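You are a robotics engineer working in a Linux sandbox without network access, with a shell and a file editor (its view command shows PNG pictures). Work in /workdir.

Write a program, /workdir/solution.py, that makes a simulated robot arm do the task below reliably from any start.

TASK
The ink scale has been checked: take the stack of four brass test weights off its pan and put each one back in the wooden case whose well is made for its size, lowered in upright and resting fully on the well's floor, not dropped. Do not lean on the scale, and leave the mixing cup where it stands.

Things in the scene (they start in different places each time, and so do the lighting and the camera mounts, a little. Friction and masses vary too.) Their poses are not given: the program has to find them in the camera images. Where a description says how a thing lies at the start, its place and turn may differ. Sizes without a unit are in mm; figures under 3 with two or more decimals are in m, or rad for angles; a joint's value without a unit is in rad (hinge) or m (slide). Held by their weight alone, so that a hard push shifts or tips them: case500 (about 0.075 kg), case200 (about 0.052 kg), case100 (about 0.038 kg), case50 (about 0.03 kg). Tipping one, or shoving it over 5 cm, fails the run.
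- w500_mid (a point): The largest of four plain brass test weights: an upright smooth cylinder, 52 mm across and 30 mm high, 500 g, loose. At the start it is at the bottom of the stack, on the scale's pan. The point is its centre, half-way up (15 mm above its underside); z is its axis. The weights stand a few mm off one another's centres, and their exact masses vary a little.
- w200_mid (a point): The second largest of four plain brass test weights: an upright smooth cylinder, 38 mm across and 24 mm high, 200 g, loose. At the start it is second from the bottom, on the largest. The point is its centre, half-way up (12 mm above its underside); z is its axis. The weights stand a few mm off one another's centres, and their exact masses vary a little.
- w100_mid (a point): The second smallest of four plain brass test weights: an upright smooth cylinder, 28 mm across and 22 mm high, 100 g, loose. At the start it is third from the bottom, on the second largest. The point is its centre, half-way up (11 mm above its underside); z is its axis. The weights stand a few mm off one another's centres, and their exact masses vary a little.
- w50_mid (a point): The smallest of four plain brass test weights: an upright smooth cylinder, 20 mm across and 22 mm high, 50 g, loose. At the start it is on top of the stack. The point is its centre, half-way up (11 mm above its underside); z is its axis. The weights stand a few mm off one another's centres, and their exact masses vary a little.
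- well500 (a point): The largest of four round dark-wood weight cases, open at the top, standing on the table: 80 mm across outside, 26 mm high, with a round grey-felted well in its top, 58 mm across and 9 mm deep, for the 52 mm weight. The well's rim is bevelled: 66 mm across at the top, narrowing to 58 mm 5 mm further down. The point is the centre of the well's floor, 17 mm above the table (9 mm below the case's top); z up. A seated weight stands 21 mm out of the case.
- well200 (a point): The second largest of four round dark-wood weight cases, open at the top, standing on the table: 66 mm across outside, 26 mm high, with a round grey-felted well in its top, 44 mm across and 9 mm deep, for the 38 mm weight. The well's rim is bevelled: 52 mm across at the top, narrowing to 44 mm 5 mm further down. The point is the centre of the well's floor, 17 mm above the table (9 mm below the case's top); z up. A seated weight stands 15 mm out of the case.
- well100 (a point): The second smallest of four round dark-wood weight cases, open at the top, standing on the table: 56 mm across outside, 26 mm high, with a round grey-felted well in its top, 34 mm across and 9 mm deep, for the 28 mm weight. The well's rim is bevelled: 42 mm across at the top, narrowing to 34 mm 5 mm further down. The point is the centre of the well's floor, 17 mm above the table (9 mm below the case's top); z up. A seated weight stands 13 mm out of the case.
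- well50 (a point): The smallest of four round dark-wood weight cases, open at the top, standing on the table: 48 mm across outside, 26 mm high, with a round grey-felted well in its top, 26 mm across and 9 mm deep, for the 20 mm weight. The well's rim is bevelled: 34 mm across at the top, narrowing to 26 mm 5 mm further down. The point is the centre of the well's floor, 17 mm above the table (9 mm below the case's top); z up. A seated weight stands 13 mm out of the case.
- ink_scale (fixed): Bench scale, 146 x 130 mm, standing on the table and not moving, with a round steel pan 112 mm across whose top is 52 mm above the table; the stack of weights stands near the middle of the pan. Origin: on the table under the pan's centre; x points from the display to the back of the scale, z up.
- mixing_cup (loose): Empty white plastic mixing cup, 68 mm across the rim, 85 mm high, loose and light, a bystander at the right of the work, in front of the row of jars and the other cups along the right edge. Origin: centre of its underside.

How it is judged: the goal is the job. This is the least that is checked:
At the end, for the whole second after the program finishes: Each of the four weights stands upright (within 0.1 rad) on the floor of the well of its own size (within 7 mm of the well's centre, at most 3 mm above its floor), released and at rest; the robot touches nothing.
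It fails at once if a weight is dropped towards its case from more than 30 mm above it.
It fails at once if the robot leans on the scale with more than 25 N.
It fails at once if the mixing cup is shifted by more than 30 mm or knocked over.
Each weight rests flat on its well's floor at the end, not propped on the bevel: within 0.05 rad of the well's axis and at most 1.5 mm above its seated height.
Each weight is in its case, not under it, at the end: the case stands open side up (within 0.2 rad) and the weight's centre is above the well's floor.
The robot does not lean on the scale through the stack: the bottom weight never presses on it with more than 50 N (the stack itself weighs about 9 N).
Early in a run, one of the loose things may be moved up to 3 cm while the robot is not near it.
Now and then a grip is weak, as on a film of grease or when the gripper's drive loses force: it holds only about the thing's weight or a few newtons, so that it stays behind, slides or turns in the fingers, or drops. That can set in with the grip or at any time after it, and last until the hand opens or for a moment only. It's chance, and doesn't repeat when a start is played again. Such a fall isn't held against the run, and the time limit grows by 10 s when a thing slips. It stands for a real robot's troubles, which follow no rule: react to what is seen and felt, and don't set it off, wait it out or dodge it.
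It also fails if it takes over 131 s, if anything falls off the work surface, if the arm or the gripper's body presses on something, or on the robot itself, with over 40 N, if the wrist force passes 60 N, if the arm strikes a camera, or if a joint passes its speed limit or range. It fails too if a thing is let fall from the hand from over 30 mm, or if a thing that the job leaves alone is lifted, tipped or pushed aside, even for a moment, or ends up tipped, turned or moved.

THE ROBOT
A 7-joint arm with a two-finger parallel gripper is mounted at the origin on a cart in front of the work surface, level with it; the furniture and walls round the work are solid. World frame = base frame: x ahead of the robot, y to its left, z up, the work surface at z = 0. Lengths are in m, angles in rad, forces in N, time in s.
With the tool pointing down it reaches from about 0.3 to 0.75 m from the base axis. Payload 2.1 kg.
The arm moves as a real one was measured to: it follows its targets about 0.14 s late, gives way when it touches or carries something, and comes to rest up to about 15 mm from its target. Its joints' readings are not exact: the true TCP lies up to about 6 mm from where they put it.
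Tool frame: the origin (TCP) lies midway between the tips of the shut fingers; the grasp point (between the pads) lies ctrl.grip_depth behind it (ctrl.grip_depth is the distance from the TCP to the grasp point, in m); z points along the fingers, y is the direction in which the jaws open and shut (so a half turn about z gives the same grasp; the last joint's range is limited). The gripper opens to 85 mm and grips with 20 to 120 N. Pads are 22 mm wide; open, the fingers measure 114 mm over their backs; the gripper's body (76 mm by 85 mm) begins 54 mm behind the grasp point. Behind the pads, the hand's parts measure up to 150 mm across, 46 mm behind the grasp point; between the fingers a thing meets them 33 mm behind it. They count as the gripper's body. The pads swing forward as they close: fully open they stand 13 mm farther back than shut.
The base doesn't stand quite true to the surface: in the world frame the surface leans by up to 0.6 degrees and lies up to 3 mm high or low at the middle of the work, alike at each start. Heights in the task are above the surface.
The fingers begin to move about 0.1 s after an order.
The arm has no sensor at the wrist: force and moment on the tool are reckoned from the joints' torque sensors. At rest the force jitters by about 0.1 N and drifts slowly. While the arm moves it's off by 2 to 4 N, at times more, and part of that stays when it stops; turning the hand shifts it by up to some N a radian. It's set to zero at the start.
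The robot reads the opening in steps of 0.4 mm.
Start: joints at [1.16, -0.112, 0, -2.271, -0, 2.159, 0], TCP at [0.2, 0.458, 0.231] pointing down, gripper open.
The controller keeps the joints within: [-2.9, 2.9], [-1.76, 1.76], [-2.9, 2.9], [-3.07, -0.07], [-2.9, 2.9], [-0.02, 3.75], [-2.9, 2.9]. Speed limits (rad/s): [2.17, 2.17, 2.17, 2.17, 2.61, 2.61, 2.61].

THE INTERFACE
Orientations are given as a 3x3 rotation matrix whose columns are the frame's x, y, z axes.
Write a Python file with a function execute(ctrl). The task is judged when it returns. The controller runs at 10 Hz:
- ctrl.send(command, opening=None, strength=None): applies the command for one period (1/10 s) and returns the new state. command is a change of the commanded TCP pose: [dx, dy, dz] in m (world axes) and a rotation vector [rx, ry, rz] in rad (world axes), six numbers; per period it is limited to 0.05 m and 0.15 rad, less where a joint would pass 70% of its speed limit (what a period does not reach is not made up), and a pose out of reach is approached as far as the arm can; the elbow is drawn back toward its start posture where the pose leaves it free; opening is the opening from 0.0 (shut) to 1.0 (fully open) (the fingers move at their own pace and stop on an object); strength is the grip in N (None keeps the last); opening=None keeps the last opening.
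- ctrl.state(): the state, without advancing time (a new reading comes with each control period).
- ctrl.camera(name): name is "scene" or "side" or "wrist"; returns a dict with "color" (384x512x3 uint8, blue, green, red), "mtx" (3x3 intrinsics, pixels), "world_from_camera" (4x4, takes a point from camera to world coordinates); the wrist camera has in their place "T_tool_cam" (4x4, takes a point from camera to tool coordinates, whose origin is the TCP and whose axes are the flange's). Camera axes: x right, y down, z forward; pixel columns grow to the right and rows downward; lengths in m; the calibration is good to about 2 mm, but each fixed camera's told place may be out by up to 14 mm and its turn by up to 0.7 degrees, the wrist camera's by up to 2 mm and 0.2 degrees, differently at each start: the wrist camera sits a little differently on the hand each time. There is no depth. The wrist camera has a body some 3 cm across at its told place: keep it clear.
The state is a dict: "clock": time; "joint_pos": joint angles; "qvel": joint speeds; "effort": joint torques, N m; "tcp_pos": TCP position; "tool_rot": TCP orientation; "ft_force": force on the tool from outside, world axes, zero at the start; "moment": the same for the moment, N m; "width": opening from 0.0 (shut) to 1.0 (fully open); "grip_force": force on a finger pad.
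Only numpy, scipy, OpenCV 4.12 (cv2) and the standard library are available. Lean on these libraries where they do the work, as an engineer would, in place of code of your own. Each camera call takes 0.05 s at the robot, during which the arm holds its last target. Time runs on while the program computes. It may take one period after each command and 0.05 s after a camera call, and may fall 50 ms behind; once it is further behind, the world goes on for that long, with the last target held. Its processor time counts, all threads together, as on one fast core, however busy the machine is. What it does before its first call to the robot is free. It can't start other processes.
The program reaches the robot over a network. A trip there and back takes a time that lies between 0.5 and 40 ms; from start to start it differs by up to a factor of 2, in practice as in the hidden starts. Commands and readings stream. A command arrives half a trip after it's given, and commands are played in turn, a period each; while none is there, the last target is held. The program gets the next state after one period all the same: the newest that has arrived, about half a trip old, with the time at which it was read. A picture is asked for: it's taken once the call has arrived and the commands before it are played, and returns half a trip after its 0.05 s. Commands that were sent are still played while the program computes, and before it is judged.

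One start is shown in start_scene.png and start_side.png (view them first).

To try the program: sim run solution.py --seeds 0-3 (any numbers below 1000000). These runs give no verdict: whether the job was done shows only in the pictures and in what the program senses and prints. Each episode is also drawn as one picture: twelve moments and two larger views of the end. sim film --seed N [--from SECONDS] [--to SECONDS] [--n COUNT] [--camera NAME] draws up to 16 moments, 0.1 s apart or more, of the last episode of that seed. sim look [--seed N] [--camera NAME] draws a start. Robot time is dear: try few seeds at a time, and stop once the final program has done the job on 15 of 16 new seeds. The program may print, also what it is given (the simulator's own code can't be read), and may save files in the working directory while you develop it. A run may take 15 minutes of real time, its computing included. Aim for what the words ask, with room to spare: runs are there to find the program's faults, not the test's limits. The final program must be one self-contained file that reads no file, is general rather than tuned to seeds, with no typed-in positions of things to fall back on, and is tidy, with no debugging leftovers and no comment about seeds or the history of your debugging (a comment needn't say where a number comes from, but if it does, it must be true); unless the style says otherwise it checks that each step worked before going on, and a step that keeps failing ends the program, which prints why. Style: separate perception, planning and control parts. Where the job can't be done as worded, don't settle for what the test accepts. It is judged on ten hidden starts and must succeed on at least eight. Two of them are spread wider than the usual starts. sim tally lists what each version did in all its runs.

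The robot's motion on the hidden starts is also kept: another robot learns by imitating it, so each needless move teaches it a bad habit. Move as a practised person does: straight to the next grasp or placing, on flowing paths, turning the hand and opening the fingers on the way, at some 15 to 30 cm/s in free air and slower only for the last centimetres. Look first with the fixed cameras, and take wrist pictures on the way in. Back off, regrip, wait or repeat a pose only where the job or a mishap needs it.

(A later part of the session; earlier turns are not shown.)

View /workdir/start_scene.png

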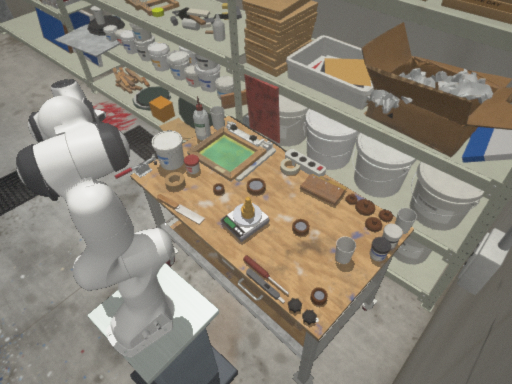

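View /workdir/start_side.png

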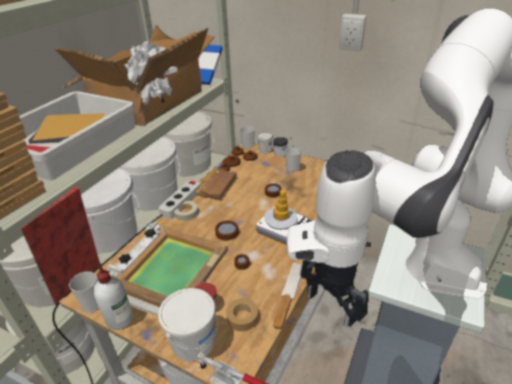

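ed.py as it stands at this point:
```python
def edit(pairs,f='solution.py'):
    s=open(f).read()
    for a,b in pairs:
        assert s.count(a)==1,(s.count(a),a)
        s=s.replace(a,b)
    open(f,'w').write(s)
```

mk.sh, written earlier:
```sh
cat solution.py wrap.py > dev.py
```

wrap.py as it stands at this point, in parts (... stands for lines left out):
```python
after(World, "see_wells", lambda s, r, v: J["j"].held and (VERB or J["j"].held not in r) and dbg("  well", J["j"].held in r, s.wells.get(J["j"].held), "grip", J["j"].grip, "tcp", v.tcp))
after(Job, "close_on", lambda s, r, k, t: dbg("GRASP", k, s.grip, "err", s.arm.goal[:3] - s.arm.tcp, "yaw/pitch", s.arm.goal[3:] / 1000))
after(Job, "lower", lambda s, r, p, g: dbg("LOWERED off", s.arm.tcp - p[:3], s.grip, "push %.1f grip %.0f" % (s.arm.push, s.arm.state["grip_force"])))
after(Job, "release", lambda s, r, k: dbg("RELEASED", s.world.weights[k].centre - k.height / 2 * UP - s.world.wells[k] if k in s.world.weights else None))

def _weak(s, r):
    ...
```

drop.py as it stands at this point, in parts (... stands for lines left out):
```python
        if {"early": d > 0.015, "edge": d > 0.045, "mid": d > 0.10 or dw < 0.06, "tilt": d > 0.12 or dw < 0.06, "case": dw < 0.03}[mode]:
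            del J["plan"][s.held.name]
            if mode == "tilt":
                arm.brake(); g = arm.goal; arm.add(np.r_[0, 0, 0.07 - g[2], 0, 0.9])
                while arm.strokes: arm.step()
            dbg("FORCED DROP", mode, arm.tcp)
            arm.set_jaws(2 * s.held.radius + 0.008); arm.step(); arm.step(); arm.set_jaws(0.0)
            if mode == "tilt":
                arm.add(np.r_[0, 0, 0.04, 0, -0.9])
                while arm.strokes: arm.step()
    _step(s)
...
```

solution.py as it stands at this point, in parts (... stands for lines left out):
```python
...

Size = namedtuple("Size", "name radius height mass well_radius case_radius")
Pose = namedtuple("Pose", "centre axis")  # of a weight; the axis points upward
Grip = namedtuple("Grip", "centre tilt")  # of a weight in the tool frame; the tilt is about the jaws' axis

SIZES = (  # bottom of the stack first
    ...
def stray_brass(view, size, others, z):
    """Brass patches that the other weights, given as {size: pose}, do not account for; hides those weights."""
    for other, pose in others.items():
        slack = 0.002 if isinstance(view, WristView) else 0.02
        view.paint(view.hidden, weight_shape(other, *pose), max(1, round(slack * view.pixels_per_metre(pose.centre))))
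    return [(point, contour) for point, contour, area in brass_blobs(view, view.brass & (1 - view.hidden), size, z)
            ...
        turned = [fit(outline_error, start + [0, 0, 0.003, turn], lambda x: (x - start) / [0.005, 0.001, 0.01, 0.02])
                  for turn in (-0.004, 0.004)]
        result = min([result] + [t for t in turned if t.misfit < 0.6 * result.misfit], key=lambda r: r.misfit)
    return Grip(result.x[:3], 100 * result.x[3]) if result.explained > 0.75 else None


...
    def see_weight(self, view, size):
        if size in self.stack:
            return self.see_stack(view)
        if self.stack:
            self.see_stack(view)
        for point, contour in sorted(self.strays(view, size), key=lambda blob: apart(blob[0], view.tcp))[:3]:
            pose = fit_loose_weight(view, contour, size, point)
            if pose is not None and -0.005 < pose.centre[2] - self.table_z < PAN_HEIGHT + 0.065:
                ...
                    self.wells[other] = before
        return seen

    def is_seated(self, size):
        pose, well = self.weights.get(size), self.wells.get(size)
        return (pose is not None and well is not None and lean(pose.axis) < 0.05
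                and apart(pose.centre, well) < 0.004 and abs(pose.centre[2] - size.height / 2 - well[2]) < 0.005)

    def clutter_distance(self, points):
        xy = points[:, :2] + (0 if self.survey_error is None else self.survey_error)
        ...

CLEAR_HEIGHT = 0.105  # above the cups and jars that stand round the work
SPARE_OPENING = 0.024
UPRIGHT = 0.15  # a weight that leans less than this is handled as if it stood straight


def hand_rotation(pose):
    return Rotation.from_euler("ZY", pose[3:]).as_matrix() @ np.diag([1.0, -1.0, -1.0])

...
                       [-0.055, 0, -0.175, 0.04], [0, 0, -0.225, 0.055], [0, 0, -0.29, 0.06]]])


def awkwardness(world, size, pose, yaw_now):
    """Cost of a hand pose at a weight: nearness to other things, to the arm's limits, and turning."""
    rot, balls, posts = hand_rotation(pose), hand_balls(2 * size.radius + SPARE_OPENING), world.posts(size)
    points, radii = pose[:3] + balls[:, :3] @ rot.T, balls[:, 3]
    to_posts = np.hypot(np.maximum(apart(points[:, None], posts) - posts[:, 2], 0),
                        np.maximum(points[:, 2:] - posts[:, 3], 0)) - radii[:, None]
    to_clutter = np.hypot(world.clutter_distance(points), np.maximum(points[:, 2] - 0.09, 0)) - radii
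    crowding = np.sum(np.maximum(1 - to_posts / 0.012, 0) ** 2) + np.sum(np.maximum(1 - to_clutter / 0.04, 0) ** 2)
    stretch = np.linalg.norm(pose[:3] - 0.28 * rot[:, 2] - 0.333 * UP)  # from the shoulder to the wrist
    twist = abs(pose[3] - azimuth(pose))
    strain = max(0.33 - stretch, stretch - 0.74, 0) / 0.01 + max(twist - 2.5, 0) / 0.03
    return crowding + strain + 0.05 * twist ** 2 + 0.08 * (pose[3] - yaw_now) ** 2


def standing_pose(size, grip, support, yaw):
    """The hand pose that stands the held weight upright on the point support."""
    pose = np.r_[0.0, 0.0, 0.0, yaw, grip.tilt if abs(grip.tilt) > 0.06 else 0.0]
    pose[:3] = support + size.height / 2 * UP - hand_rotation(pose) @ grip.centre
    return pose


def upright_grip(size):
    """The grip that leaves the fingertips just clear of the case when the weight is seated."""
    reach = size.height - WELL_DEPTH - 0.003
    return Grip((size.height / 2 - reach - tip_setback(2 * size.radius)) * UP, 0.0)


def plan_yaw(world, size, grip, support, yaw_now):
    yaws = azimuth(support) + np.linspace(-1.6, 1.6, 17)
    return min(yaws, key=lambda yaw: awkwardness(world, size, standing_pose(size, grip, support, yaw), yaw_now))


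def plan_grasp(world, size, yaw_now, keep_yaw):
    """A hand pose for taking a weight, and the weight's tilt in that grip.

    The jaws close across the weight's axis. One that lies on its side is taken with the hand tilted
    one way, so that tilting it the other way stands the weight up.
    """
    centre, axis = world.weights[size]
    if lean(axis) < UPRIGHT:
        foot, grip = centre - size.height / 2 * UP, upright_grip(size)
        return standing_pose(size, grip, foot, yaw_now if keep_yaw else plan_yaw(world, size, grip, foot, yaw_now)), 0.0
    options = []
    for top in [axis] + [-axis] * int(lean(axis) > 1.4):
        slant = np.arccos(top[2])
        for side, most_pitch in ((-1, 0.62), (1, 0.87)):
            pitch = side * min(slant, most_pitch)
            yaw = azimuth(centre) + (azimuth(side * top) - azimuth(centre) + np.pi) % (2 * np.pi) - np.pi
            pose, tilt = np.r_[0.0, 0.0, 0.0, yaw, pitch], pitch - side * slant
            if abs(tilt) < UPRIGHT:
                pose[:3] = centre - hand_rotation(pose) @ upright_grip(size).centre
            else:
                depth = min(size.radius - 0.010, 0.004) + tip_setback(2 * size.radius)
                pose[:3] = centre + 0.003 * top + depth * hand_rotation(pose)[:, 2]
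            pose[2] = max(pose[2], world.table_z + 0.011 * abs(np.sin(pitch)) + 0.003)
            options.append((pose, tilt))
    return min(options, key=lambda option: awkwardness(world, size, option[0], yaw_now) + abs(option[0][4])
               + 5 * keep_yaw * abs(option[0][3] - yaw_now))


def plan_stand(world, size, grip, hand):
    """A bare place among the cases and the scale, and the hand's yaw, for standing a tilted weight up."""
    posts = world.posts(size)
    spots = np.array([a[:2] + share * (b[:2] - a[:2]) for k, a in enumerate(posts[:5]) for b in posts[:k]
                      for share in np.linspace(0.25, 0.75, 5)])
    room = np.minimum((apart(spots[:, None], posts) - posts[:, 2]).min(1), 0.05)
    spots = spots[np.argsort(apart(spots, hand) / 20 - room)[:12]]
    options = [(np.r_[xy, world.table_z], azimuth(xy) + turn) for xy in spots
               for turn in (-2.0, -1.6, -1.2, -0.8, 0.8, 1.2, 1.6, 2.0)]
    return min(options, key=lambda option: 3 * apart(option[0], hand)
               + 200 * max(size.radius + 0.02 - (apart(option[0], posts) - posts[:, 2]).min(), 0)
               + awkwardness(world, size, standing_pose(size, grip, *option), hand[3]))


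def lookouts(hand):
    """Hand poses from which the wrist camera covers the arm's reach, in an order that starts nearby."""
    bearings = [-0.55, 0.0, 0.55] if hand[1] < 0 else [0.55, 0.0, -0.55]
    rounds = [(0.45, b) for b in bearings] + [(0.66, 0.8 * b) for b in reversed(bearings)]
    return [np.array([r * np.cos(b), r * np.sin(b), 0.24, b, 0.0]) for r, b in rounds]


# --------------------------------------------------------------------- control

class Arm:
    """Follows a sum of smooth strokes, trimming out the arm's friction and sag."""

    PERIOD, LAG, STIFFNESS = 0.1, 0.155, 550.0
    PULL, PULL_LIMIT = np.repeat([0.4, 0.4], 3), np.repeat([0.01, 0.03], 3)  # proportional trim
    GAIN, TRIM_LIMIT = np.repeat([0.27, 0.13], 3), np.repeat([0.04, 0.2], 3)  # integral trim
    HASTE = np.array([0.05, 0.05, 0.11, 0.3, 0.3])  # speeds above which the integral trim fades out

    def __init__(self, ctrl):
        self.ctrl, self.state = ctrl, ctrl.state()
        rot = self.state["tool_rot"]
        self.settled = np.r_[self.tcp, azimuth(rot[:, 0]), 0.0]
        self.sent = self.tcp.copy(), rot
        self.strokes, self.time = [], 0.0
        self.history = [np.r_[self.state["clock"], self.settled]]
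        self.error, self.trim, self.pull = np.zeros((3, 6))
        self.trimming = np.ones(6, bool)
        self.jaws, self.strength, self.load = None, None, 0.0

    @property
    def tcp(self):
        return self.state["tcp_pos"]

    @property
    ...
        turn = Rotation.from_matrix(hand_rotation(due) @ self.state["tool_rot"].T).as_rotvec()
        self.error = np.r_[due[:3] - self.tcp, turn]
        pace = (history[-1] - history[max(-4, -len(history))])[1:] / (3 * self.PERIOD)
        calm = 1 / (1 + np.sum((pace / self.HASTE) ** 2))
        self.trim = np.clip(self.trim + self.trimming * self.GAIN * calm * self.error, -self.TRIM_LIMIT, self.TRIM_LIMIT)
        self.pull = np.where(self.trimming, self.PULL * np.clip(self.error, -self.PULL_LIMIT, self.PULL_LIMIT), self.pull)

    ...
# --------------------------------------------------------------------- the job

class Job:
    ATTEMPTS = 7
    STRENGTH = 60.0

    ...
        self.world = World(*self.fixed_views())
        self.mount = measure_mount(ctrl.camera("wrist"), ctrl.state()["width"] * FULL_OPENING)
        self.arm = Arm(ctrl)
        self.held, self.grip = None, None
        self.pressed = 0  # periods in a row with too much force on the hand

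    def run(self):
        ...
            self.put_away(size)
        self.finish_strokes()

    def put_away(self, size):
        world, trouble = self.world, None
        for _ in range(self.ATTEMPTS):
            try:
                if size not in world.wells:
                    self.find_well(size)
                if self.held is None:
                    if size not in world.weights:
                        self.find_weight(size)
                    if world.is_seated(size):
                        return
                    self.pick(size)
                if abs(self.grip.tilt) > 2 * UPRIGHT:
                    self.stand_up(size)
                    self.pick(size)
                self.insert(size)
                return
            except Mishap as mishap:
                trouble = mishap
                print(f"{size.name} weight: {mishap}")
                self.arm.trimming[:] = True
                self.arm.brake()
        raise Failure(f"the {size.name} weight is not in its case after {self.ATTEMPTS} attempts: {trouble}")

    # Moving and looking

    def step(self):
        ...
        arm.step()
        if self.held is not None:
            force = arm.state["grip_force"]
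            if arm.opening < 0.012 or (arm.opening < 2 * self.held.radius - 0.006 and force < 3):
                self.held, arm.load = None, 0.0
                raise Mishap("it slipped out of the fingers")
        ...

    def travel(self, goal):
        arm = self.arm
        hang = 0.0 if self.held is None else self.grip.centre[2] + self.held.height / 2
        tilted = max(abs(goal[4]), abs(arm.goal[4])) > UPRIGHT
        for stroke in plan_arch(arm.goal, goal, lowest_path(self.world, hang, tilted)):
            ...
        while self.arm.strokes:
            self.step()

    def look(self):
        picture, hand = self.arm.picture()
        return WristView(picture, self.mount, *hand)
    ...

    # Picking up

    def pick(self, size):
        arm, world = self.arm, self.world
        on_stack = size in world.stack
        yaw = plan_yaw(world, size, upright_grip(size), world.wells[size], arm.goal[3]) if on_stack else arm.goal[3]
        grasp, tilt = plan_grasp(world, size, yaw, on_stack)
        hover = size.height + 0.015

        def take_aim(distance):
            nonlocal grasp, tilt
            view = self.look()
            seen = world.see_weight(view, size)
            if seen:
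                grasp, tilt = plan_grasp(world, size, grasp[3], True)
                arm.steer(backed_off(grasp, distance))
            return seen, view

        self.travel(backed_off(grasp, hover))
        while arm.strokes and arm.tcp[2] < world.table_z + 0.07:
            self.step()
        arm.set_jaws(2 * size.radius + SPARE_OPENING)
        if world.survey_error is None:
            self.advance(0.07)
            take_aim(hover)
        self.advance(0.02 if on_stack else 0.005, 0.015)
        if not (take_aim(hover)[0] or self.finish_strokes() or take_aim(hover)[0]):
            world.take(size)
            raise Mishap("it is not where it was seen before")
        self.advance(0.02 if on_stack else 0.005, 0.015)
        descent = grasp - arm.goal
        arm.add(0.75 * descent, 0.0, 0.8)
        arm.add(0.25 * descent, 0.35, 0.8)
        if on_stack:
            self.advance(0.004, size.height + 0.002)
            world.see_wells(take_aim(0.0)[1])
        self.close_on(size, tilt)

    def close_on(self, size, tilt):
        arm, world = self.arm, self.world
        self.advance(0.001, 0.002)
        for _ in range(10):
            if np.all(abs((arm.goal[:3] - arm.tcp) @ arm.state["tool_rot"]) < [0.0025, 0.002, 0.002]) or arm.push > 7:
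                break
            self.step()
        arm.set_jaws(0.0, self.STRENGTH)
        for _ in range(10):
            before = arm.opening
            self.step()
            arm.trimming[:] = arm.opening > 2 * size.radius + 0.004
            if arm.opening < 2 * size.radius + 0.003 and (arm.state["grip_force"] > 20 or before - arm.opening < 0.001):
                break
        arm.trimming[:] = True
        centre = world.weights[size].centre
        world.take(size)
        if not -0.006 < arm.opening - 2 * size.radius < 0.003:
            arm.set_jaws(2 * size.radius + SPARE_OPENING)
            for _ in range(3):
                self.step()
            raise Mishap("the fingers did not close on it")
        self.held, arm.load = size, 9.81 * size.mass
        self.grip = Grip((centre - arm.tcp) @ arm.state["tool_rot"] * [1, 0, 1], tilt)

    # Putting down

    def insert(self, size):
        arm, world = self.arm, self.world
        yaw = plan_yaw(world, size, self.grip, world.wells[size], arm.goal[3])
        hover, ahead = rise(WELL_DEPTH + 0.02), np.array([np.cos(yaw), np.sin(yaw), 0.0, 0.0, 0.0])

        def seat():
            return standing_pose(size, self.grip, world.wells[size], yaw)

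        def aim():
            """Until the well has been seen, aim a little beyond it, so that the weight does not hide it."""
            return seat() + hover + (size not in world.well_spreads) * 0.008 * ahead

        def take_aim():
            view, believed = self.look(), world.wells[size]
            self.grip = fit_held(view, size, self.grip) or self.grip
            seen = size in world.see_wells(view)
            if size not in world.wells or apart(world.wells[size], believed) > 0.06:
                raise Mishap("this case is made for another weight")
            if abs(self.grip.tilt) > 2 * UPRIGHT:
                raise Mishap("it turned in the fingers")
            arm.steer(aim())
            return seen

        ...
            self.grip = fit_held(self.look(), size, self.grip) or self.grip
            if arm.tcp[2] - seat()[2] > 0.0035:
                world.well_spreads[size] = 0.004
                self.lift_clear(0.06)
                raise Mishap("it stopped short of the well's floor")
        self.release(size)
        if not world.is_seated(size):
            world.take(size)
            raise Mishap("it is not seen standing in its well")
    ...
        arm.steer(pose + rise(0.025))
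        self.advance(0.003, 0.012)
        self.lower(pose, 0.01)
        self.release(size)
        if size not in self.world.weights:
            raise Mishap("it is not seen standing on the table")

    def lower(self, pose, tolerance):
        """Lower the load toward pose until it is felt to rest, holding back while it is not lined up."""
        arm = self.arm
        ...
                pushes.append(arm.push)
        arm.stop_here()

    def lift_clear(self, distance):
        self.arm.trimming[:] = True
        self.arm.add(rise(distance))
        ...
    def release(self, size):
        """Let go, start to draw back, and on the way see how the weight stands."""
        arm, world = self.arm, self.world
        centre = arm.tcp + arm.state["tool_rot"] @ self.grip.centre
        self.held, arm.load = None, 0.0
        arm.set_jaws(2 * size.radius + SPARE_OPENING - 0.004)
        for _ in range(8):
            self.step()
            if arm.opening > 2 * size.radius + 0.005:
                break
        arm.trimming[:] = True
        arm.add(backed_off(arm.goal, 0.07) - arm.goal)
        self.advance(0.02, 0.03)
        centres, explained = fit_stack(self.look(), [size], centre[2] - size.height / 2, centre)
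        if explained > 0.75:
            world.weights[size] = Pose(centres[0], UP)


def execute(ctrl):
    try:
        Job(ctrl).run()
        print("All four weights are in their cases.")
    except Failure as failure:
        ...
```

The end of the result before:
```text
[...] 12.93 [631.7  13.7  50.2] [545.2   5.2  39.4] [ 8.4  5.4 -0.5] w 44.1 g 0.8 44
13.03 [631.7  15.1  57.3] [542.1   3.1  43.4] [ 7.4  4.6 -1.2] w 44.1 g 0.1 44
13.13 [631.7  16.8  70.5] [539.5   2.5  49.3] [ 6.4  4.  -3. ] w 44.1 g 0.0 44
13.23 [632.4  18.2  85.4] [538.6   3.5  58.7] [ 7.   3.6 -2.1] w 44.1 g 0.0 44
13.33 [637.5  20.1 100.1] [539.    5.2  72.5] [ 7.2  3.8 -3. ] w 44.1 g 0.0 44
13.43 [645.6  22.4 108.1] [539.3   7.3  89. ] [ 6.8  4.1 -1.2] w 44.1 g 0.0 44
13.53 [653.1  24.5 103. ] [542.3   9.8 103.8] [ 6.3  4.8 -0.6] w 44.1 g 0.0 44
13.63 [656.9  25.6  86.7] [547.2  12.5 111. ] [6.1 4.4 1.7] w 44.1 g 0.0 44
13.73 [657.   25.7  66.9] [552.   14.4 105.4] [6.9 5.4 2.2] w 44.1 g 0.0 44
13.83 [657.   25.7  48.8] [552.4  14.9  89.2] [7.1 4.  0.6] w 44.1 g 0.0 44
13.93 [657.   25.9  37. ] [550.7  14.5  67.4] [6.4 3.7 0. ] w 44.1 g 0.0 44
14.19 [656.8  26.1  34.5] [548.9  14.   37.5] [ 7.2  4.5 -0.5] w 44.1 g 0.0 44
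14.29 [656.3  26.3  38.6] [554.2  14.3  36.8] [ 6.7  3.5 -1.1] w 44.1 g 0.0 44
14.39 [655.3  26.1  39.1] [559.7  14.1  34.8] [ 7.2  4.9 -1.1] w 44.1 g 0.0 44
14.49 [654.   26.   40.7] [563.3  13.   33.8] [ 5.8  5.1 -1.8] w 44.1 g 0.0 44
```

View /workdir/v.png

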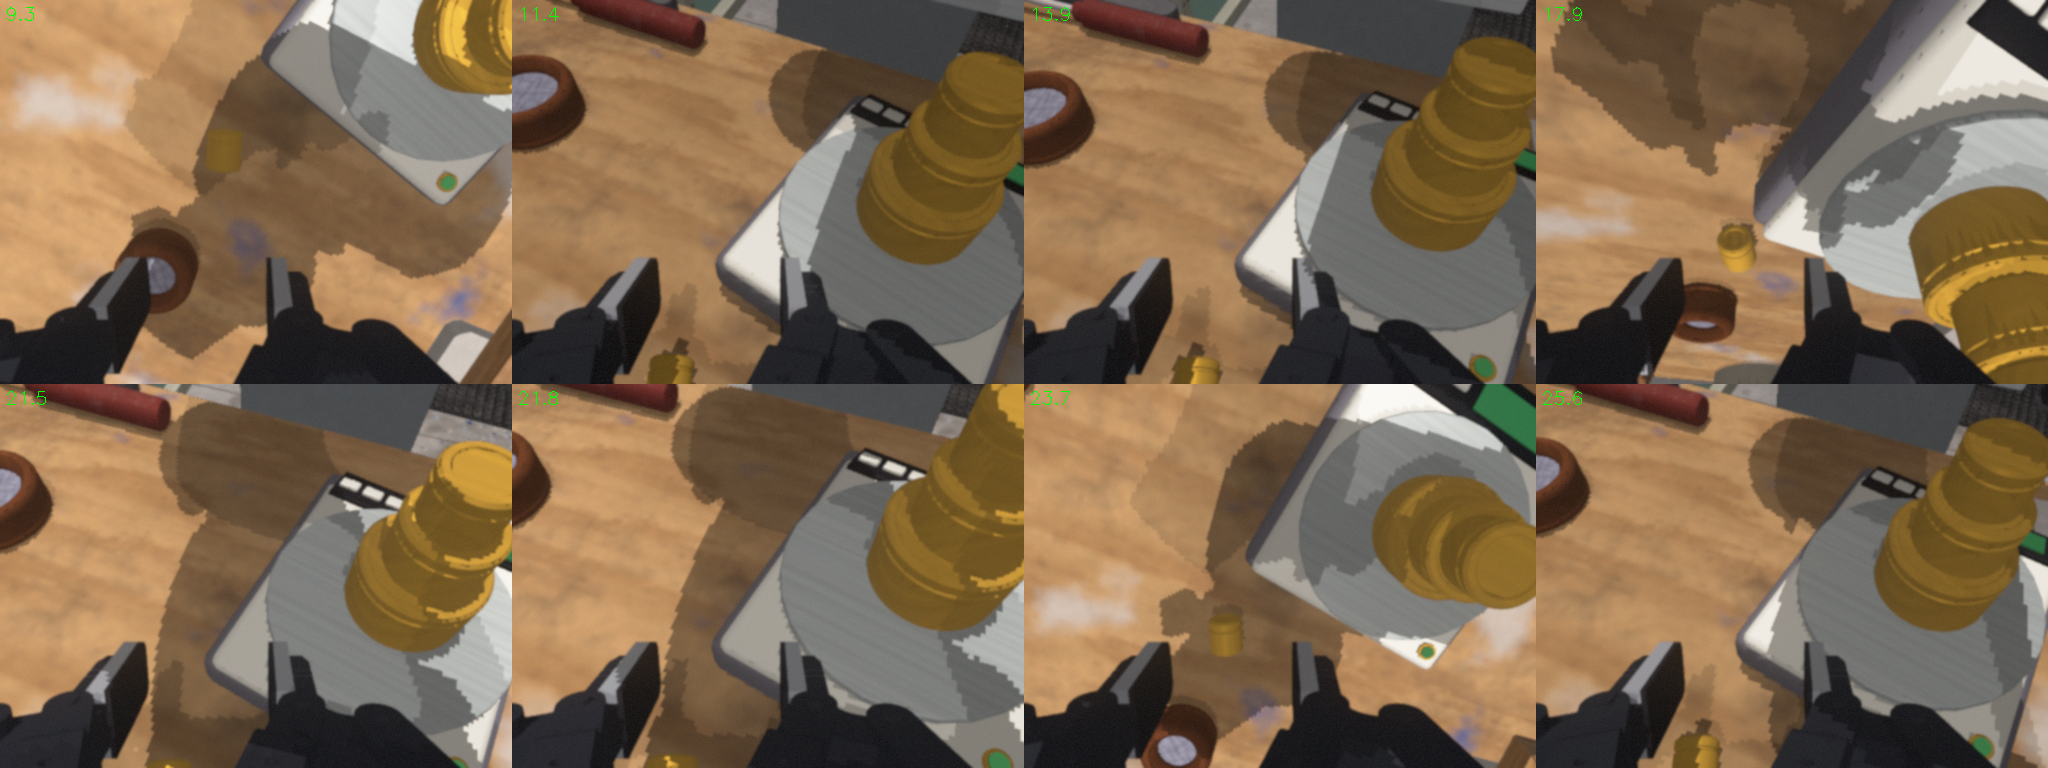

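```bash
cd /workdir; python3 - <<'E'
from ed import edit
s=open('solution.py').read()
def between(a,b,new):
    global s
    i=s.index(a);j=s.index(b,i);s=s[:i]+new+s[j:]
between("    stretch = np.linalg.norm(pose[:3] - 0.28","def lookouts(",'''    twist = abs(pose[3] - azimuth(pose))
    stretch = arm_stretch(pose[:3], rot[:, 2])
    strain = max(0.26 - stretch, stretch - 0.68, 0) / 0.003 + max(twist - 2.4, 0) / 0.02
    return crowding + strain + 0.05 * twist ** 2 + 0.08 * (pose[3] - yaw_now) ** 2


def holding_pose(grip, centre, yaw):
    """The hand pose that brings the held weight's centre to a point: upright if the hand can tilt that far."""
    pose = np.r_[0.0, 0.0, 0.0, yaw, grip.tilt if abs(grip.tilt) > 0.06 and can_stand(grip) else 0.0]
    pose[:3] = centre - hand_rotation(pose) @ grip.centre
    return pose


def can_stand(grip):
    return -0.75 < grip.tilt < 1.05


def upright_grip(size):
    """The grip that leaves the fingertips just clear of the case when the weight is seated."""
    reach = size.height - WELL_DEPTH - 0.003
    return Grip((size.height / 2 - reach - tip_setback(2 * size.radius)) * UP, 0.0, 2 * size.radius)


def fits_well(size, grip):
    """Whether the weight can go into its well in this grip."""
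    return abs(grip.tilt) < UPRIGHT and grip.centre[2] > upright_grip(size).centre[2] - 0.006


def plan_yaw(world, size, grip, centre, yaw_now):
    yaws = azimuth(centre) + np.linspace(-1.6, 1.6, 17)
    return min(yaws, key=lambda yaw: awkwardness(world, size, holding_pose(grip, centre, yaw), yaw_now))


def grasp_options(world, size):
    """The ways to take a weight as it stands or lies.

    One that lies is taken with the hand tilted one way, so that tilting it the other way stands the
    weight up; where there is no room for that, it is taken from straight above and moved first.
    """
    centre, axis = world.weights[size]
    upright, options = upright_grip(size), []
    if lean(axis) < UPRIGHT:
        return [Grasp(holding_pose(upright, centre, azimuth(centre) + turn), upright, 0.0)
                for turn in np.linspace(-2.4, 2.4, 25)]

    def offer(heading, pitch, grip, extra_work):
        pose = np.r_[0.0, 0.0, 0.0, azimuth(centre) + (heading - azimuth(centre) + np.pi) % (2 * np.pi) - np.pi, pitch]
        pose[:3] = centre - hand_rotation(pose) @ grip.centre
        pose[2] = max(pose[2], world.table_z + 0.011 * abs(np.sin(pitch)) + 0.004)
        options.append(Grasp(pose, grip, extra_work))

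    depth = min(size.radius - 0.010, 0.004) + tip_setback(2 * size.radius)
    for top in [axis, -axis] if lean(axis) > 1.4 else [axis]:
        slant = np.arccos(top[2])
        for side, most_pitch in ((-1, 0.62), (1, 0.87)):
            pitch = side * min(slant, most_pitch)
            tilt = pitch - side * slant
            in_hand = 0.003 * np.array([np.sin(tilt), 0.0, np.cos(tilt)]) - depth * UP
            grip = upright._replace(tilt=tilt) if abs(tilt) < UPRIGHT else Grip(in_hand, tilt, 2 * size.radius)
            offer(azimuth(side * top), pitch, grip, abs(pitch))
    if lean(axis) > 1.2:
        for quarter, span in enumerate([2 * size.radius, size.height] * 2):
            grip = Grip(-(min(size.radius - 0.005, 0.01) + tip_setback(span)) * UP, np.pi / 2, span)
            offer(azimuth(axis) + quarter * np.pi / 2, 0.0, grip, 2.0)
    return options


def plan_grasp(world, size, yaw_now, failed):
    """The easiest grasp, shunning hand poses like those that have failed."""
    def cost(grasp):
        repeats = sum(apart(grasp.pose, pose) < 0.03 and np.linalg.norm((grasp.pose - pose)[3:]) < 0.5 for pose in failed)
        return awkwardness(world, size, grasp.pose, yaw_now, grasp.grip.span) + grasp.extra_work + 4 * repeats
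    return min(grasp_options(world, size), key=cost)


def nearest_grasp(world, size, yaw, pitch):
    return min(grasp_options(world, size), key=lambda grasp: np.hypot(*(grasp.pose[3:] - [yaw, pitch])))


def plan_set_down(world, size, grip, hand):
    """A hand pose that leaves the weight on bare table among the cases: upright, or else lying across the arm."""
    posts = world.posts(size)
    spots = np.array([a[:2] + share * (b[:2] - a[:2]) for k, a in enumerate(posts[:5]) for b in posts[:k]
                      for share in np.linspace(0.25, 0.75, 5)])
    room = (apart(spots[:, None], posts) - posts[:, 2]).min(1)
    drawback = 40 * np.maximum(size.radius + 0.05 - room, 0) + 3 * apart(spots, hand)
    if can_stand(grip):
        height, turns = size.height / 2, np.linspace(-2.0, 2.0, 11)
    else:
        height, turns = size.radius, (-1.57, 1.57) if grip.span == 2 * size.radius else (0.0,)
    options = [(drawback[k], holding_pose(grip, np.r_[spots[k], world.table_z + height], azimuth(spots[k]) + turn))
               for k in np.argsort(drawback)[:12] for turn in turns]
    return min(options, key=lambda option: option[0] + awkwardness(world, size, option[1], hand[3]))[1]


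''')
between("    def put_away(self, size):","    # Moving and looking",'''    def put_away(self, size):
        world, trouble = self.world, "it never sat well in the fingers"
        self.failed_grasps = []
        for _ in range(self.ATTEMPTS):
            try:
                if size not in world.wells:
                    self.find_well(size)
                if self.held is None:
                    if size not in world.weights:
                        self.find_weight(size)
                    if world.is_seated(size):
                        return
                    self.pick(size)
                if fits_well(size, self.grip):
                    self.insert(size)
                    return
                self.set_down(size)
            except Mishap as mishap:
                trouble = mishap
                print(f"{size.name} weight: {mishap}")
                self.arm.trimming[:] = True
                self.arm.brake()
        raise Failure(f"the {size.name} weight is not in its case after {self.ATTEMPTS} attempts: {trouble}")

''')
between("    def pick(self, size):","    # Putting down",'''    def pick(self, size):
        arm, world = self.arm, self.world
        if size in world.stack:
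            yaw = plan_yaw(world, size, upright_grip(size), world.seated_centre(size), arm.goal[3])
            grasp = nearest_grasp(world, size, yaw, 0.0)
        else:
            grasp = plan_grasp(world, size, arm.goal[3], self.failed_grasps)
        self.failed_grasps.append(grasp.pose)
        self.close_on(size, self.approach(size, grasp))
        self.failed_grasps.pop()

    def approach(self, size, grasp):
        """Bring the open fingers round the weight, correcting the grasp from wrist pictures on the way."""
        arm, world = self.arm, self.world
        on_stack, hover = size in world.stack, size.height + 0.015

        def take_aim(distance):
            nonlocal grasp
            view = self.look()
            if not world.see_weight(view, size):
                return False
            if world.survey_error is not None and not distance:
                world.see_wells(view)
            grasp = nearest_grasp(world, size, *grasp.pose[3:])
            arm.set_jaws(grasp.grip.span + SPARE_OPENING)
            arm.steer(backed_off(grasp.pose, distance))
            return True

        self.travel(backed_off(grasp.pose, hover))
        while arm.strokes and arm.tcp[2] < world.table_z + 0.07:
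            self.step()
        arm.set_jaws(grasp.grip.span + SPARE_OPENING)
        seen = False
        if on_stack:
            if world.survey_error is None:
                self.advance(0.07)
                take_aim(hover)
            self.advance(0.02, 0.015)
            seen = take_aim(hover)
            self.advance(0.02, 0.015)
        if not seen:
            self.settle(0.005)
            if not take_aim(hover):
                world.take(size)
                raise Mishap("it is not where it was seen before")
            self.advance(0.003, 0.003)
        if np.linalg.norm(arm.error[:3]) > 0.02 or np.linalg.norm(arm.error[3:]) > 0.12:
            raise Mishap("the arm does not reach the pose to take it")
        descent = grasp.pose - arm.goal
        arm.add(0.75 * descent, 0.0, 0.8)
        arm.add(0.25 * descent, 0.35, 0.8)
        if on_stack:
            self.advance(0.004, size.height + 0.002)
            take_aim(0.0)
        self.settle(0.002)
        return grasp.grip

    def close_on(self, size, grip):
        arm, world = self.arm, self.world
        arm.set_jaws(0.0, self.STRENGTH)
        for _ in range(10):
            before = arm.opening
            self.step()
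            arm.trimming[:] = arm.opening > grip.span + 0.004
            if arm.opening < grip.span + 0.003 and (arm.state["grip_force"] > 20 or before - arm.opening < 0.001):
                break
        arm.trimming[:] = True
        centre = world.weights[size].centre
        world.take(size)
        if not -0.006 < arm.opening - grip.span < 0.003:
            self.open_jaws(grip.span)
            raise Mishap("the fingers did not close on it")
        self.held, arm.load = size, 9.81 * size.mass
        self.grip = grip._replace(centre=(centre - arm.tcp) @ arm.state["tool_rot"] * [1, 0, 1])

    def open_jaws(self, span):
        self.arm.set_jaws(span + SPARE_OPENING - 0.004)
        for _ in range(8):
            self.step()
            if self.arm.opening > span + 0.005:
                return
        raise Mishap("the fingers do not open")

''')
between("        self.release(size)\n        if not world.is_seated","    def lower(",'''        centre = arm.tcp + arm.state["tool_rot"] @ self.grip.centre
        self.release()
        world.see_standing(self.look(), size, centre)
        if not world.is_seated(size):
            world.take(size)
            raise Mishap("it is not seen standing in its well")

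    def set_down(self, size):
        """Leave the weight on the table, so that it can be taken in a better grip."""
        arm = self.arm
        pose = plan_set_down(self.world, size, self.grip, arm.goal)
        self.travel(pose + rise(0.025))
        self.advance(0.003, 0.012)
        self.lower(pose, 0.01)
        self.release()
        self.world.see_weight(self.look(), size)

''')
between("    def lift_clear(","def execute(",'''    def release(self):
        """Let go and start to draw back."""
        arm = self.arm
        self.held, arm.load = None, 0.0
        self.open_jaws(self.grip.span)
        arm.trimming[:] = True
        arm.add(backed_off(arm.goal, 0.07) - arm.goal)
        self.advance(0.02, 0.03)


''')
open('solution.py','w').write(s)
edit([
('''Grip = namedtuple("Grip", "centre tilt")  # of a weight in the tool frame; the tilt is about the jaws' axis''',
'''Grip = namedtuple("Grip", "centre tilt span")  # a weight in the tool frame, its tilt about the jaws' axis, their gap'''),
("return Grip(result.x[:3], 100 * result.x[3]) if","return Grip(result.x[:3], 100 * result.x[3], grip.span) if"),
("handled as if it stood straight\n",'''handled as if it stood straight

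Grasp = namedtuple("Grasp", "pose grip extra_work")
'''),
('''def awkwardness(world, size, pose, yaw_now):''','''def arm_stretch(tcp, fingers):
    """Distance from the shoulder to the wrist's centre with the TCP here and the fingers pointing this way."""
    reach = tcp - 0.28 * fingers - 0.333 * UP
    outward = reach - fingers * (reach @ fingers)
    return np.linalg.norm(reach - 0.088 * outward / np.linalg.norm(outward))


def awkwardness(world, size, pose, yaw_now, span=None):'''),
("hand_balls(2 * size.radius + SPARE_OPENING)","hand_balls((span or 2 * size.radius) + SPARE_OPENING)"),
("""        if self.stack:
            self.see_stack(view)
""",""),
("slack = 0.002 if","slack = 0.003 if"),
("""    def is_seated(self, size):
        pose, well = self.weights.get(size), self.wells.get(size)
        return (pose is not None and well is not None and lean(pose.axis) < 0.05
                and apart(pose.centre, well) < 0.004 and abs(pose.centre[2] - size.height / 2 - well[2]) < 0.005)
""","""    def see_standing(self, view, size, near):
        centres, explained = fit_stack(view, [size], near[2] - size.height / 2, near)
        if explained > 0.75:
            self.weights[size] = Pose(centres[0], UP)

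    def seated_centre(self, size):
        return self.wells[size] + size.height / 2 * UP

    def is_seated(self, size):
        if size not in self.weights or size not in self.well_spreads:
            return False
        offset = self.weights[size].centre - self.seated_centre(size)
        return lean(self.weights[size].axis) < 0.05 and np.hypot(*offset[:2]) < 0.004 and abs(offset[2]) < 0.005
"""),
("ATTEMPTS = 7","ATTEMPTS = 10"),
("        self.held, self.grip = None, None\n","        self.held, self.grip, self.failed_grasps = None, None, []\n"),
("arm.opening < 2 * self.held.radius - 0.006","arm.opening < self.grip.span - 0.006"),
("self.grip.centre[2] + self.held.height / 2","self.grip.centre[2] + self.held.height / 2"),
("""    def look(self):""","""    def settle(self, tolerance):
        \"\"\"Finish the strokes and give the arm up to a second to come this near to their goal.\"\"\"
        arm = self.arm
        self.advance(tolerance / 2, tolerance)
        for _ in range(10):
            if np.all(abs(arm.goal[:3] - arm.tcp) < tolerance) or arm.push > 7:
                break
            self.step()

    def look(self):"""),
("yaw = plan_yaw(world, size, self.grip, world.wells[size], arm.goal[3])","yaw = plan_yaw(world, size, self.grip, world.seated_centre(size), arm.goal[3])"),
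("standing_pose(size, self.grip, world.wells[size], yaw)","holding_pose(self.grip, world.seated_centre(size), yaw)"),
("if abs(self.grip.tilt) > 2 * UPRIGHT:\n                raise Mishap(\"it turned","if not fits_well(size, self.grip):\n                raise Mishap(\"it shifted"),
("                self.lift_clear(0.06)\n","                arm.trimming[:] = True\n                arm.add(rise(0.06))\n                self.finish_strokes()\n"),
("np.repeat([0.04, 0.2], 3)","np.repeat([0.08, 0.4], 3)"),
("        calm = 1 / (1 + np.sum((pace / self.HASTE) ** 2))\n","        calm = 1.0 if np.linalg.norm(self.error[:3]) > 0.025 else 1 / (1 + np.sum((pace / self.HASTE) ** 2))\n"),
])
edit([('after(Job, "release", lambda s, r, k: dbg("RELEASED", s.world.weights[k].centre - k.height / 2 * UP - s.world.wells[k] if k in s.world.weights else None))',
'after(World, "see_standing", lambda s, r, v, k, n: dbg("RELEASED", s.weights[k].centre - s.seated_centre(k) if k in s.weights else None))\n_pg = plan_grasp\ndef plan_grasp(*a):\n    g = _pg(*a); dbg("  plan", g.pose, g.grip, g.grip.span); return g')],'wrap.py')
edit([("np.r_[0, 0, 0.07 - g[2], 0, 0.9]","np.r_[0, 0, 0.07 - g[2], 0, -0.8]"),("np.r_[0, 0, 0.04, 0, -0.9]","np.r_[0, 0, 0.04, 0, 0.8]"),("arm.brake(); g = arm.goal;","arm.brake(); arm.add(rise(0.05),0,.5); arm.add(np.r_[0,0,0,azimuth(arm.goal)+1.5*np.sign(arm.goal[1]-s.world.scale_xy[1])-arm.goal[3],0]); [arm.step() for _ in range(int(arm.time_left*10))]; g = arm.goal;")],'drop.py')
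E
sh mk.sh; sim run devdrop.py --seeds 13-14
```

```text
seed 13: ran (79.38 s, 0.63 s of it while the program computed)
  peaks (forces smoothed over 0.04 s; joint_speed as a share of its limit): {'wrist_N': 11.47, 'joint_speed': 0.72}
  printed:
    0.4 mount [-0.2  0.6  0.7] stack [481.7  86. ] 200 g [ 460.9 -164.4] 500 g [ 630.1 -181.1] 50 g [650.   19.5] 100 g [505.7 323.8]
    0.4 PLAN {'50 g': 'tilt', '100 g': 'mid', '200 g': 'edge', '500 g': 'case'}
    4.2 GRASP 50 g ([-1.1 -0.   1.3] t 0.00) err [-1.2 -0.2 -0.2] yaw/pitch [0.6 0. ]
    9.5 FORCED DROP tilt [653.6  25.7  67.4]
    50 g weight: it slipped out of the fingers
    11.8   weight 50 g True ([655.   40.6  10.6] ax [ 1.   -0.04  0.  ]) tcp [662.2  22.1 108.9]
    11.8   plan [  655.     40.6     7.  -1615.6     0. ] ([-0. -0. -5.] t 1.57) 0.022
    13.1   weight 50 g True ([654.5  41.3  13.3] ax [ 1.   -0.04  0.  ]) tcp [652.3  40.5  44.9]
    14.5 GRASP 50 g ([ 0.4  0.  -3.3] t 1.57) err [-0.1 -0.4 -1.6] yaw/pitch [-1.6  0. ]
    18.8 LOWERED off [ 0.7 -0.8 -0.1] ([ 0.4  0.  -3.3] t 1.57) push 6.2 grip 62
    19.5   weight 50 g True ([632.6  70.5  14.1] ax [-0.1   0.99  0.  ]) tcp [638.4  71.2  23.1]
    19.5   plan [ 632.9   67.5   14.2 1675.5 -620. ] ([2.4 0.  1.9] t 0.95) 0.02
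    22.5   weight 50 g True ([631.   64.3  14.2] ax [-0.09  1.    0.  ]) tcp [632.2  48.7  44.9]
    24.7 GRASP 50 g ([3.1 0.  2.2] t 0.95) err [0.2 0.7 0.1] yaw/pitch [ 1.7 -0.6]
    29.1 LOWERED off [ 0.  -0.7  6.3] ([3.1 0.  2.2] t 0.95) push 3.4 grip 65
    29.8   weight 50 g True ([577.8 -84.3  16.6] ax [0. 0. 1.]) tcp [587.2 -69.3  37.3]
    29.8   plan [577.8 -84.3  17.7 655.1   0. ] ([0.  0.  1.1] t 0.00) 0.02
    32.5   weight 50 g True ([576.9 -87.1  17.5] ax [0. 0. 1.]) tcp [573.7 -83.   53.2]
    34.0 GRASP 50 g ([-0.7  0.   3.2] t 0.00) err [-0.1 -1.  -2.1] yaw/pitch [0.7 0. ]
    35.0   well False [672.7 -11.8  22.2] grip ([-0.8 -0.   3.9] t -0.01) tcp [612.6 -56.2 134.7]
    37.1 LOWERED off [0.4 0.1 0.3] ([-0.8  0.   4.2] t -0.02) push 4.6 grip 59
    37.8 RELEASED [0.8 0.1 0.4]
    40.4 GRASP 100 g ([0.5 0.  0.2] t 0.00) err [ 0.9 -0.2  0.5] yaw/pitch [0.8 0. ]
    41.4 FORCED DROP mid [492.4 197.8 143.5]
    41.7    weak 0
    100 g weight: it slipped out of the fingers
    41.9    firm/gone 0
    42.4   weight 100 g True ([521.6 260.1  17.1] ax [0.88 0.47 0.  ]) tcp [510.2 331.8 104. ]
    42.4   plan [ 521.2  259.9   13.6  493.3 -620. ] ([ 2.4  0.  -2.6] t 0.95) 0.028
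    44.4   weight 100 g True ([518.4 257.5  19.2] ax [0.89 0.46 0.  ]) tcp [500.3 248.1  40.3]
    46.1 GRASP 100 g ([ 2.1  0.  -3.1] t 0.95) err [-0.5 -0.3  0.2] yaw/pitch [ 0.5 -0.6]
    50.4 LOWERED off [0.1 0.7 3.3] ([ 2.1  0.  -3.1] t 0.95) push 2.7 grip 61
    51.0   weight 100 g True ([ 543.5 -107.3   17. ] ax [0. 0. 1.]) tcp [ 552.4 -101.7   32.6]
    51.0   plan [ 543.5 -107.3   17.6  205.1    0. ] ([0.  0.  0.7] t 0.00) 0.028
    53.8   weight 100 g True ([ 542.3 -109.3   16.8] ax [0. 0. 1.]) tcp [ 541.2 -106.5   54.8]
    55.2 GRASP 100 g ([-0.8  0.   1.7] t 0.00) err [-0.7 -0.3 -1. ] yaw/pitch [0.2 0. ]
    59.6 LOWERED off [1.  0.3 0.9] ([-0.7  0.   2. ] t 0.00) push 6.4 grip 60
    60.3 RELEASED [1.5 0.7 1.3]
    63.3 GRASP 200 g ([ 0.1 -0.  -0.6] t 0.00) err [ 0.   0.1 -0.7] yaw/pitch [0.4 0. ]
    64.1 FORCED DROP edge [490.3  32.6 125.5]
    64.4    weak 0
    200 g weight: it slipped out of the fingers
    64.7    firm/gone 0
    65.0   weight 200 g True ([394.8 -31.6  18.4] ax [0. 0. 1.]) tcp [ 468.  -157.4  128.7]
    65.0   plan [394.8 -31.6  17.1 120.2   0. ] ([-0.  -0.  -1.3] t 0.00) 0.038
    66.6   weight 200 g True ([394.6 -28.9  17.8] ax [0. 0. 1.]) tcp [391.  -32.4  55.3]
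    68.2 GRASP 200 g ([-0.7  0.  -0.3] t 0.00) err [-0.6 -0.5 -1. ] yaw/pitch [0.1 0. ]
    71.5 LOWERED off [0.4 0.1 0.2] ([-0.3  0.   0.6] t -0.00) push 5.9 grip 61
    72.1 RELEASED [0.4 0.1 0.7]
    74.9 GRASP 500 g ([-0.4  0.  -4.3] t 0.00) err [-0.4 -0.1 -2.2] yaw/pitch [-0.2  0. ]
    76.5   well False [ 634.9 -185.2   21.5] grip ([-0.5  0.1 -4.8] t -0.02) tcp [ 597.3 -127.7  125.3]
    76.8 FORCED DROP case [ 622.4 -168.5  122.9]
    77.1    weak 0
    500 g weight: it slipped out of the fingers
    77.4    firm/gone 0
    78.0   weight 500 g True ([ 639.  -193.3   37.3] ax [0. 0. 1.]) tcp [ 642.7 -189.5  103.4]
    All four weights are in their cases.
    log 64761
seed 14: ran (83.36 s, 1.45 s of it while the program computed)
  peaks (forces smoothed over 0.04 s; joint_speed as a share of its limit): {'wrist_N': 10.72, 'joint_speed': 0.75}
  printed:
    0.4 mount [-1.1  0.   0.4] stack [483.9  16.3] 50 g [ 462.6 -261.9] 500 g [ 684.1 -114. ] 100 g [478.6 305.5] 200 g [ 579.6 -210.1]
    0.4 PLAN {'50 g': 'tilt', '100 g': 'mid', '200 g': 'edge', '500 g': 'case'}
    4.6 GRASP 50 g ([-1.2 -0.   1.3] t 0.00) err [-1.2  0.1 -0.2] yaw/pitch [0.2 0. ]
    10.0 FORCED DROP tilt [ 473.5 -227.7   70. ]
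    50 g weight: it slipped out of the fingers
    12.2   weight 50 g True ([ 491.2 -210.8   16.4] ax [0.5  0.87 0.  ]) tcp [ 480.1 -234.   108.9]
    12.2   plan [  492.7  -208.1    16.5 -2092.7  -620. ] ([2.4 0.  1.9] t 0.95) 0.02
    14.5   weight 50 g True ([ 492.5 -207.1   16.6] ax [0.49 0.87 0.  ]) tcp [ 500.4 -188.    49.1]
    16.2 GRASP 50 g ([2.6 0.  2.8] t 0.95) err [-1.3 -0.  -0.7] yaw/pitch [-2.1 -0.6]
    21.4 LOWERED off [-0.3 -1.6  4.8] ([2.6 0.  2.8] t 0.95) push 5.9 grip 60
    22.0   weight 50 g True ([ 464.1 -180.7   16.1] ax [0. 0. 1.]) tcp [ 479.3 -180.6   39.6]
    22.0   plan [ 464.1 -180.7   17.2 -171.3    0. ] ([0.  0.  1.1] t 0.00) 0.02
    24.8   weight 50 g True ([ 463.6 -181.    18.2] ax [0. 0. 1.]) tcp [ 461.2 -179.5   56.6]
    26.1 GRASP 50 g ([0.1 0.  2.4] t 0.00) err [ 0.1 -0.1 -1.3] yaw/pitch [-0.2  0. ]
    29.2 LOWERED off [ 2.  -0.7  0.2] ([-0.  -0.1  3.5] t -0.00) push 6.0 grip 59
    29.9 RELEASED [ 2.5 -1.1 -0.2]
    32.9 GRASP 100 g ([0.6 0.  0.7] t 0.00) err [ 1.3 -0.4 -0. ] yaw/pitch [0.8 0. ]
    33.2    weak 32
    33.9 FORCED DROP mid [487.1 101.4 138.1]
    100 g weight: it slipped out of the fingers
    34.5    firm/gone 0
    34.9   weight 100 g True ([515.6 221.8  15.1] ax [0. 0. 1.]) tcp [480.3 281.4 120.8]
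    34.9   plan [ 515.6  221.8   15.7 1206.1    0. ] ([0.  0.  0.7] t 0.00) 0.028
    36.4   weight 100 g True ([515.1 220.9  14.2] ax [0. 0. 1.]) tcp [514.6 221.   51.8]
    37.7 GRASP 100 g ([ 1.2 -0.   0.6] t 0.00) err [-0.   1.3  0. ] yaw/pitch [1.2 0. ]
    40.8 LOWERED off [0.9 0.5 1.4] ([ 1.  -0.1  0.4] t 0.02) push 4.2 grip 59
    41.4 RELEASED [1.2 0.7 2.8]
    44.5 GRASP 200 g ([ 0.4  0.  -1.2] t 0.00) err [ 0.8 -0.2 -0.1] yaw/pitch [0.8 0. ]
    45.3 FORCED DROP edge [505.1 -57.2 129. ]
    45.6    weak 0
    200 g weight: it slipped out of the fingers
    45.9    firm/gone 0
    46.3   weight 200 g True ([ 526.4 -104.1   49.8] ax [-0.25  0.95  0.21]) tcp [ 576.2 -233.6  123.4]
    46.3   plan [  526.4  -104.3    46.1 -1316.   -620. ] ([ 2.   0.  -3.1] t 0.74) 0.038
    50.1   weight 200 g False ([ 526.4 -104.1   49.8] ax [-0.25  0.95  0.21]) tcp [520.6 -86.9  74.8]
    200 g weight: it is not where it was seen before
    51.6   weight 200 g True ([526.4 -85.7  23.7] ax [ 0.22 -0.95  0.21]) tcp [519.5 -86.8 110. ]
    51.6   plan [  526.2   -84.6    20.9 -1343.7   870. ] ([-1.4  0.  -2.7] t -0.49) 0.038
    53.5   weight 200 g True ([523.5 -85.2  21.9] ax [-0.23  0.97  0.  ]) tcp [ 531.1 -110.6   49.7]
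    200 g weight: the arm does not reach the pose to take it
    53.7   plan [ 523.5  -85.1   17.6 1803.5 -620. ] ([ 2.4  0.  -3.6] t 0.95) 0.038
    58.9   weight 200 g True ([524.2 -83.9  22.9] ax [-0.23  0.97  0.  ]) tcp [ 524.9 -105.6   49.1]
    200 g weight: the arm does not reach the pose to take it
    58.9   plan [ 524.2  -83.9   18.6 1807.1 -620. ] ([ 2.4  0.  -3.6] t 0.95) 0.038
    59.4   weight 200 g True ([524.  -83.9  22.5] ax [-0.24  0.97  0.  ]) tcp [ 530.  -106.8   53.7]
    61.1 GRASP 200 g ([ 2.4 -0.  -3.5] t 0.95) err [-1.3 -0.3 -0.1] yaw/pitch [ 1.8 -0.6]
    63.6    weak 23
    63.7    firm/gone 62
    65.6 LOWERED off [6.2 3.4 7.1] ([ 2.4 -0.  -3.5] t 0.95) push 6.3 grip 63
    66.3   weight 200 g True ([ 467.7 -173.9   16.4] ax [0. 0. 1.]) tcp [ 471.7 -175.6   34.3]
    66.3   plan [ 467.7 -173.9   15.1 -156.     0. ] ([-0.  -0.  -1.3] t 0.00) 0.038
    68.9   weight 200 g True ([ 467.7 -173.5   19. ] ax [0. 0. 1.]) tcp [ 463.2 -172.7   54.5]
    70.3 GRASP 200 g ([-0.4 -0.  -0. ] t 0.00) err [-0.4  0.3 -1.3] yaw/pitch [-0.2  0. ]
    71.8   well False [ 581.9 -233.6   22.9] grip ([ 0.1 -0.1  1.1] t -0.01) tcp [ 535.6 -208.9  126.2]
    74.0 LOWERED off [1.9 0.4 1.3] ([0.3 0.  1.3] t -0.02) push 5.3 grip 60
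    74.7 RELEASED [1.9 0.2 1.1]
    77.5 GRASP 500 g ([-1.3  0.  -5.4] t 0.00) err [-1.5  0.1 -1. ] yaw/pitch [-0.6  0. ]
    78.8   well False [ 682.4 -138.5   21.2] grip ([-1.7 -0.  -6.4] t 0.02) tcp [606.2 -92.7 124.6]
    79.2   well False [ 682.4 -138.5   21.2] grip ([-1.9 -0.  -6.6] t 0.02) tcp [ 660.4 -125.4  120.8]
    79.2 FORCED DROP case [ 666.  -128.5  120.2]
    79.5    weak 0
    500 g weight: it slipped out of the fingers
    79.7    firm/gone 0
    80.4   weight 500 g False None tcp [ 690.9 -141.8  105.1]
    81.3   weight 500 g False None tcp [ 684.4 -142.   160.3]
    81.9   weight 500 g True ([ 681.3 -141.2   37.3] ax [0. 0. 1.]) tcp [ 684.6 -134.3  160.3]
    All four weights are in their cases.
    log 62107
seed 13 drawn, picture: /workdir/pics/film_17_13.png
seed 14 drawn, picture: /workdir/pics/film_17_14.png
2 run
```

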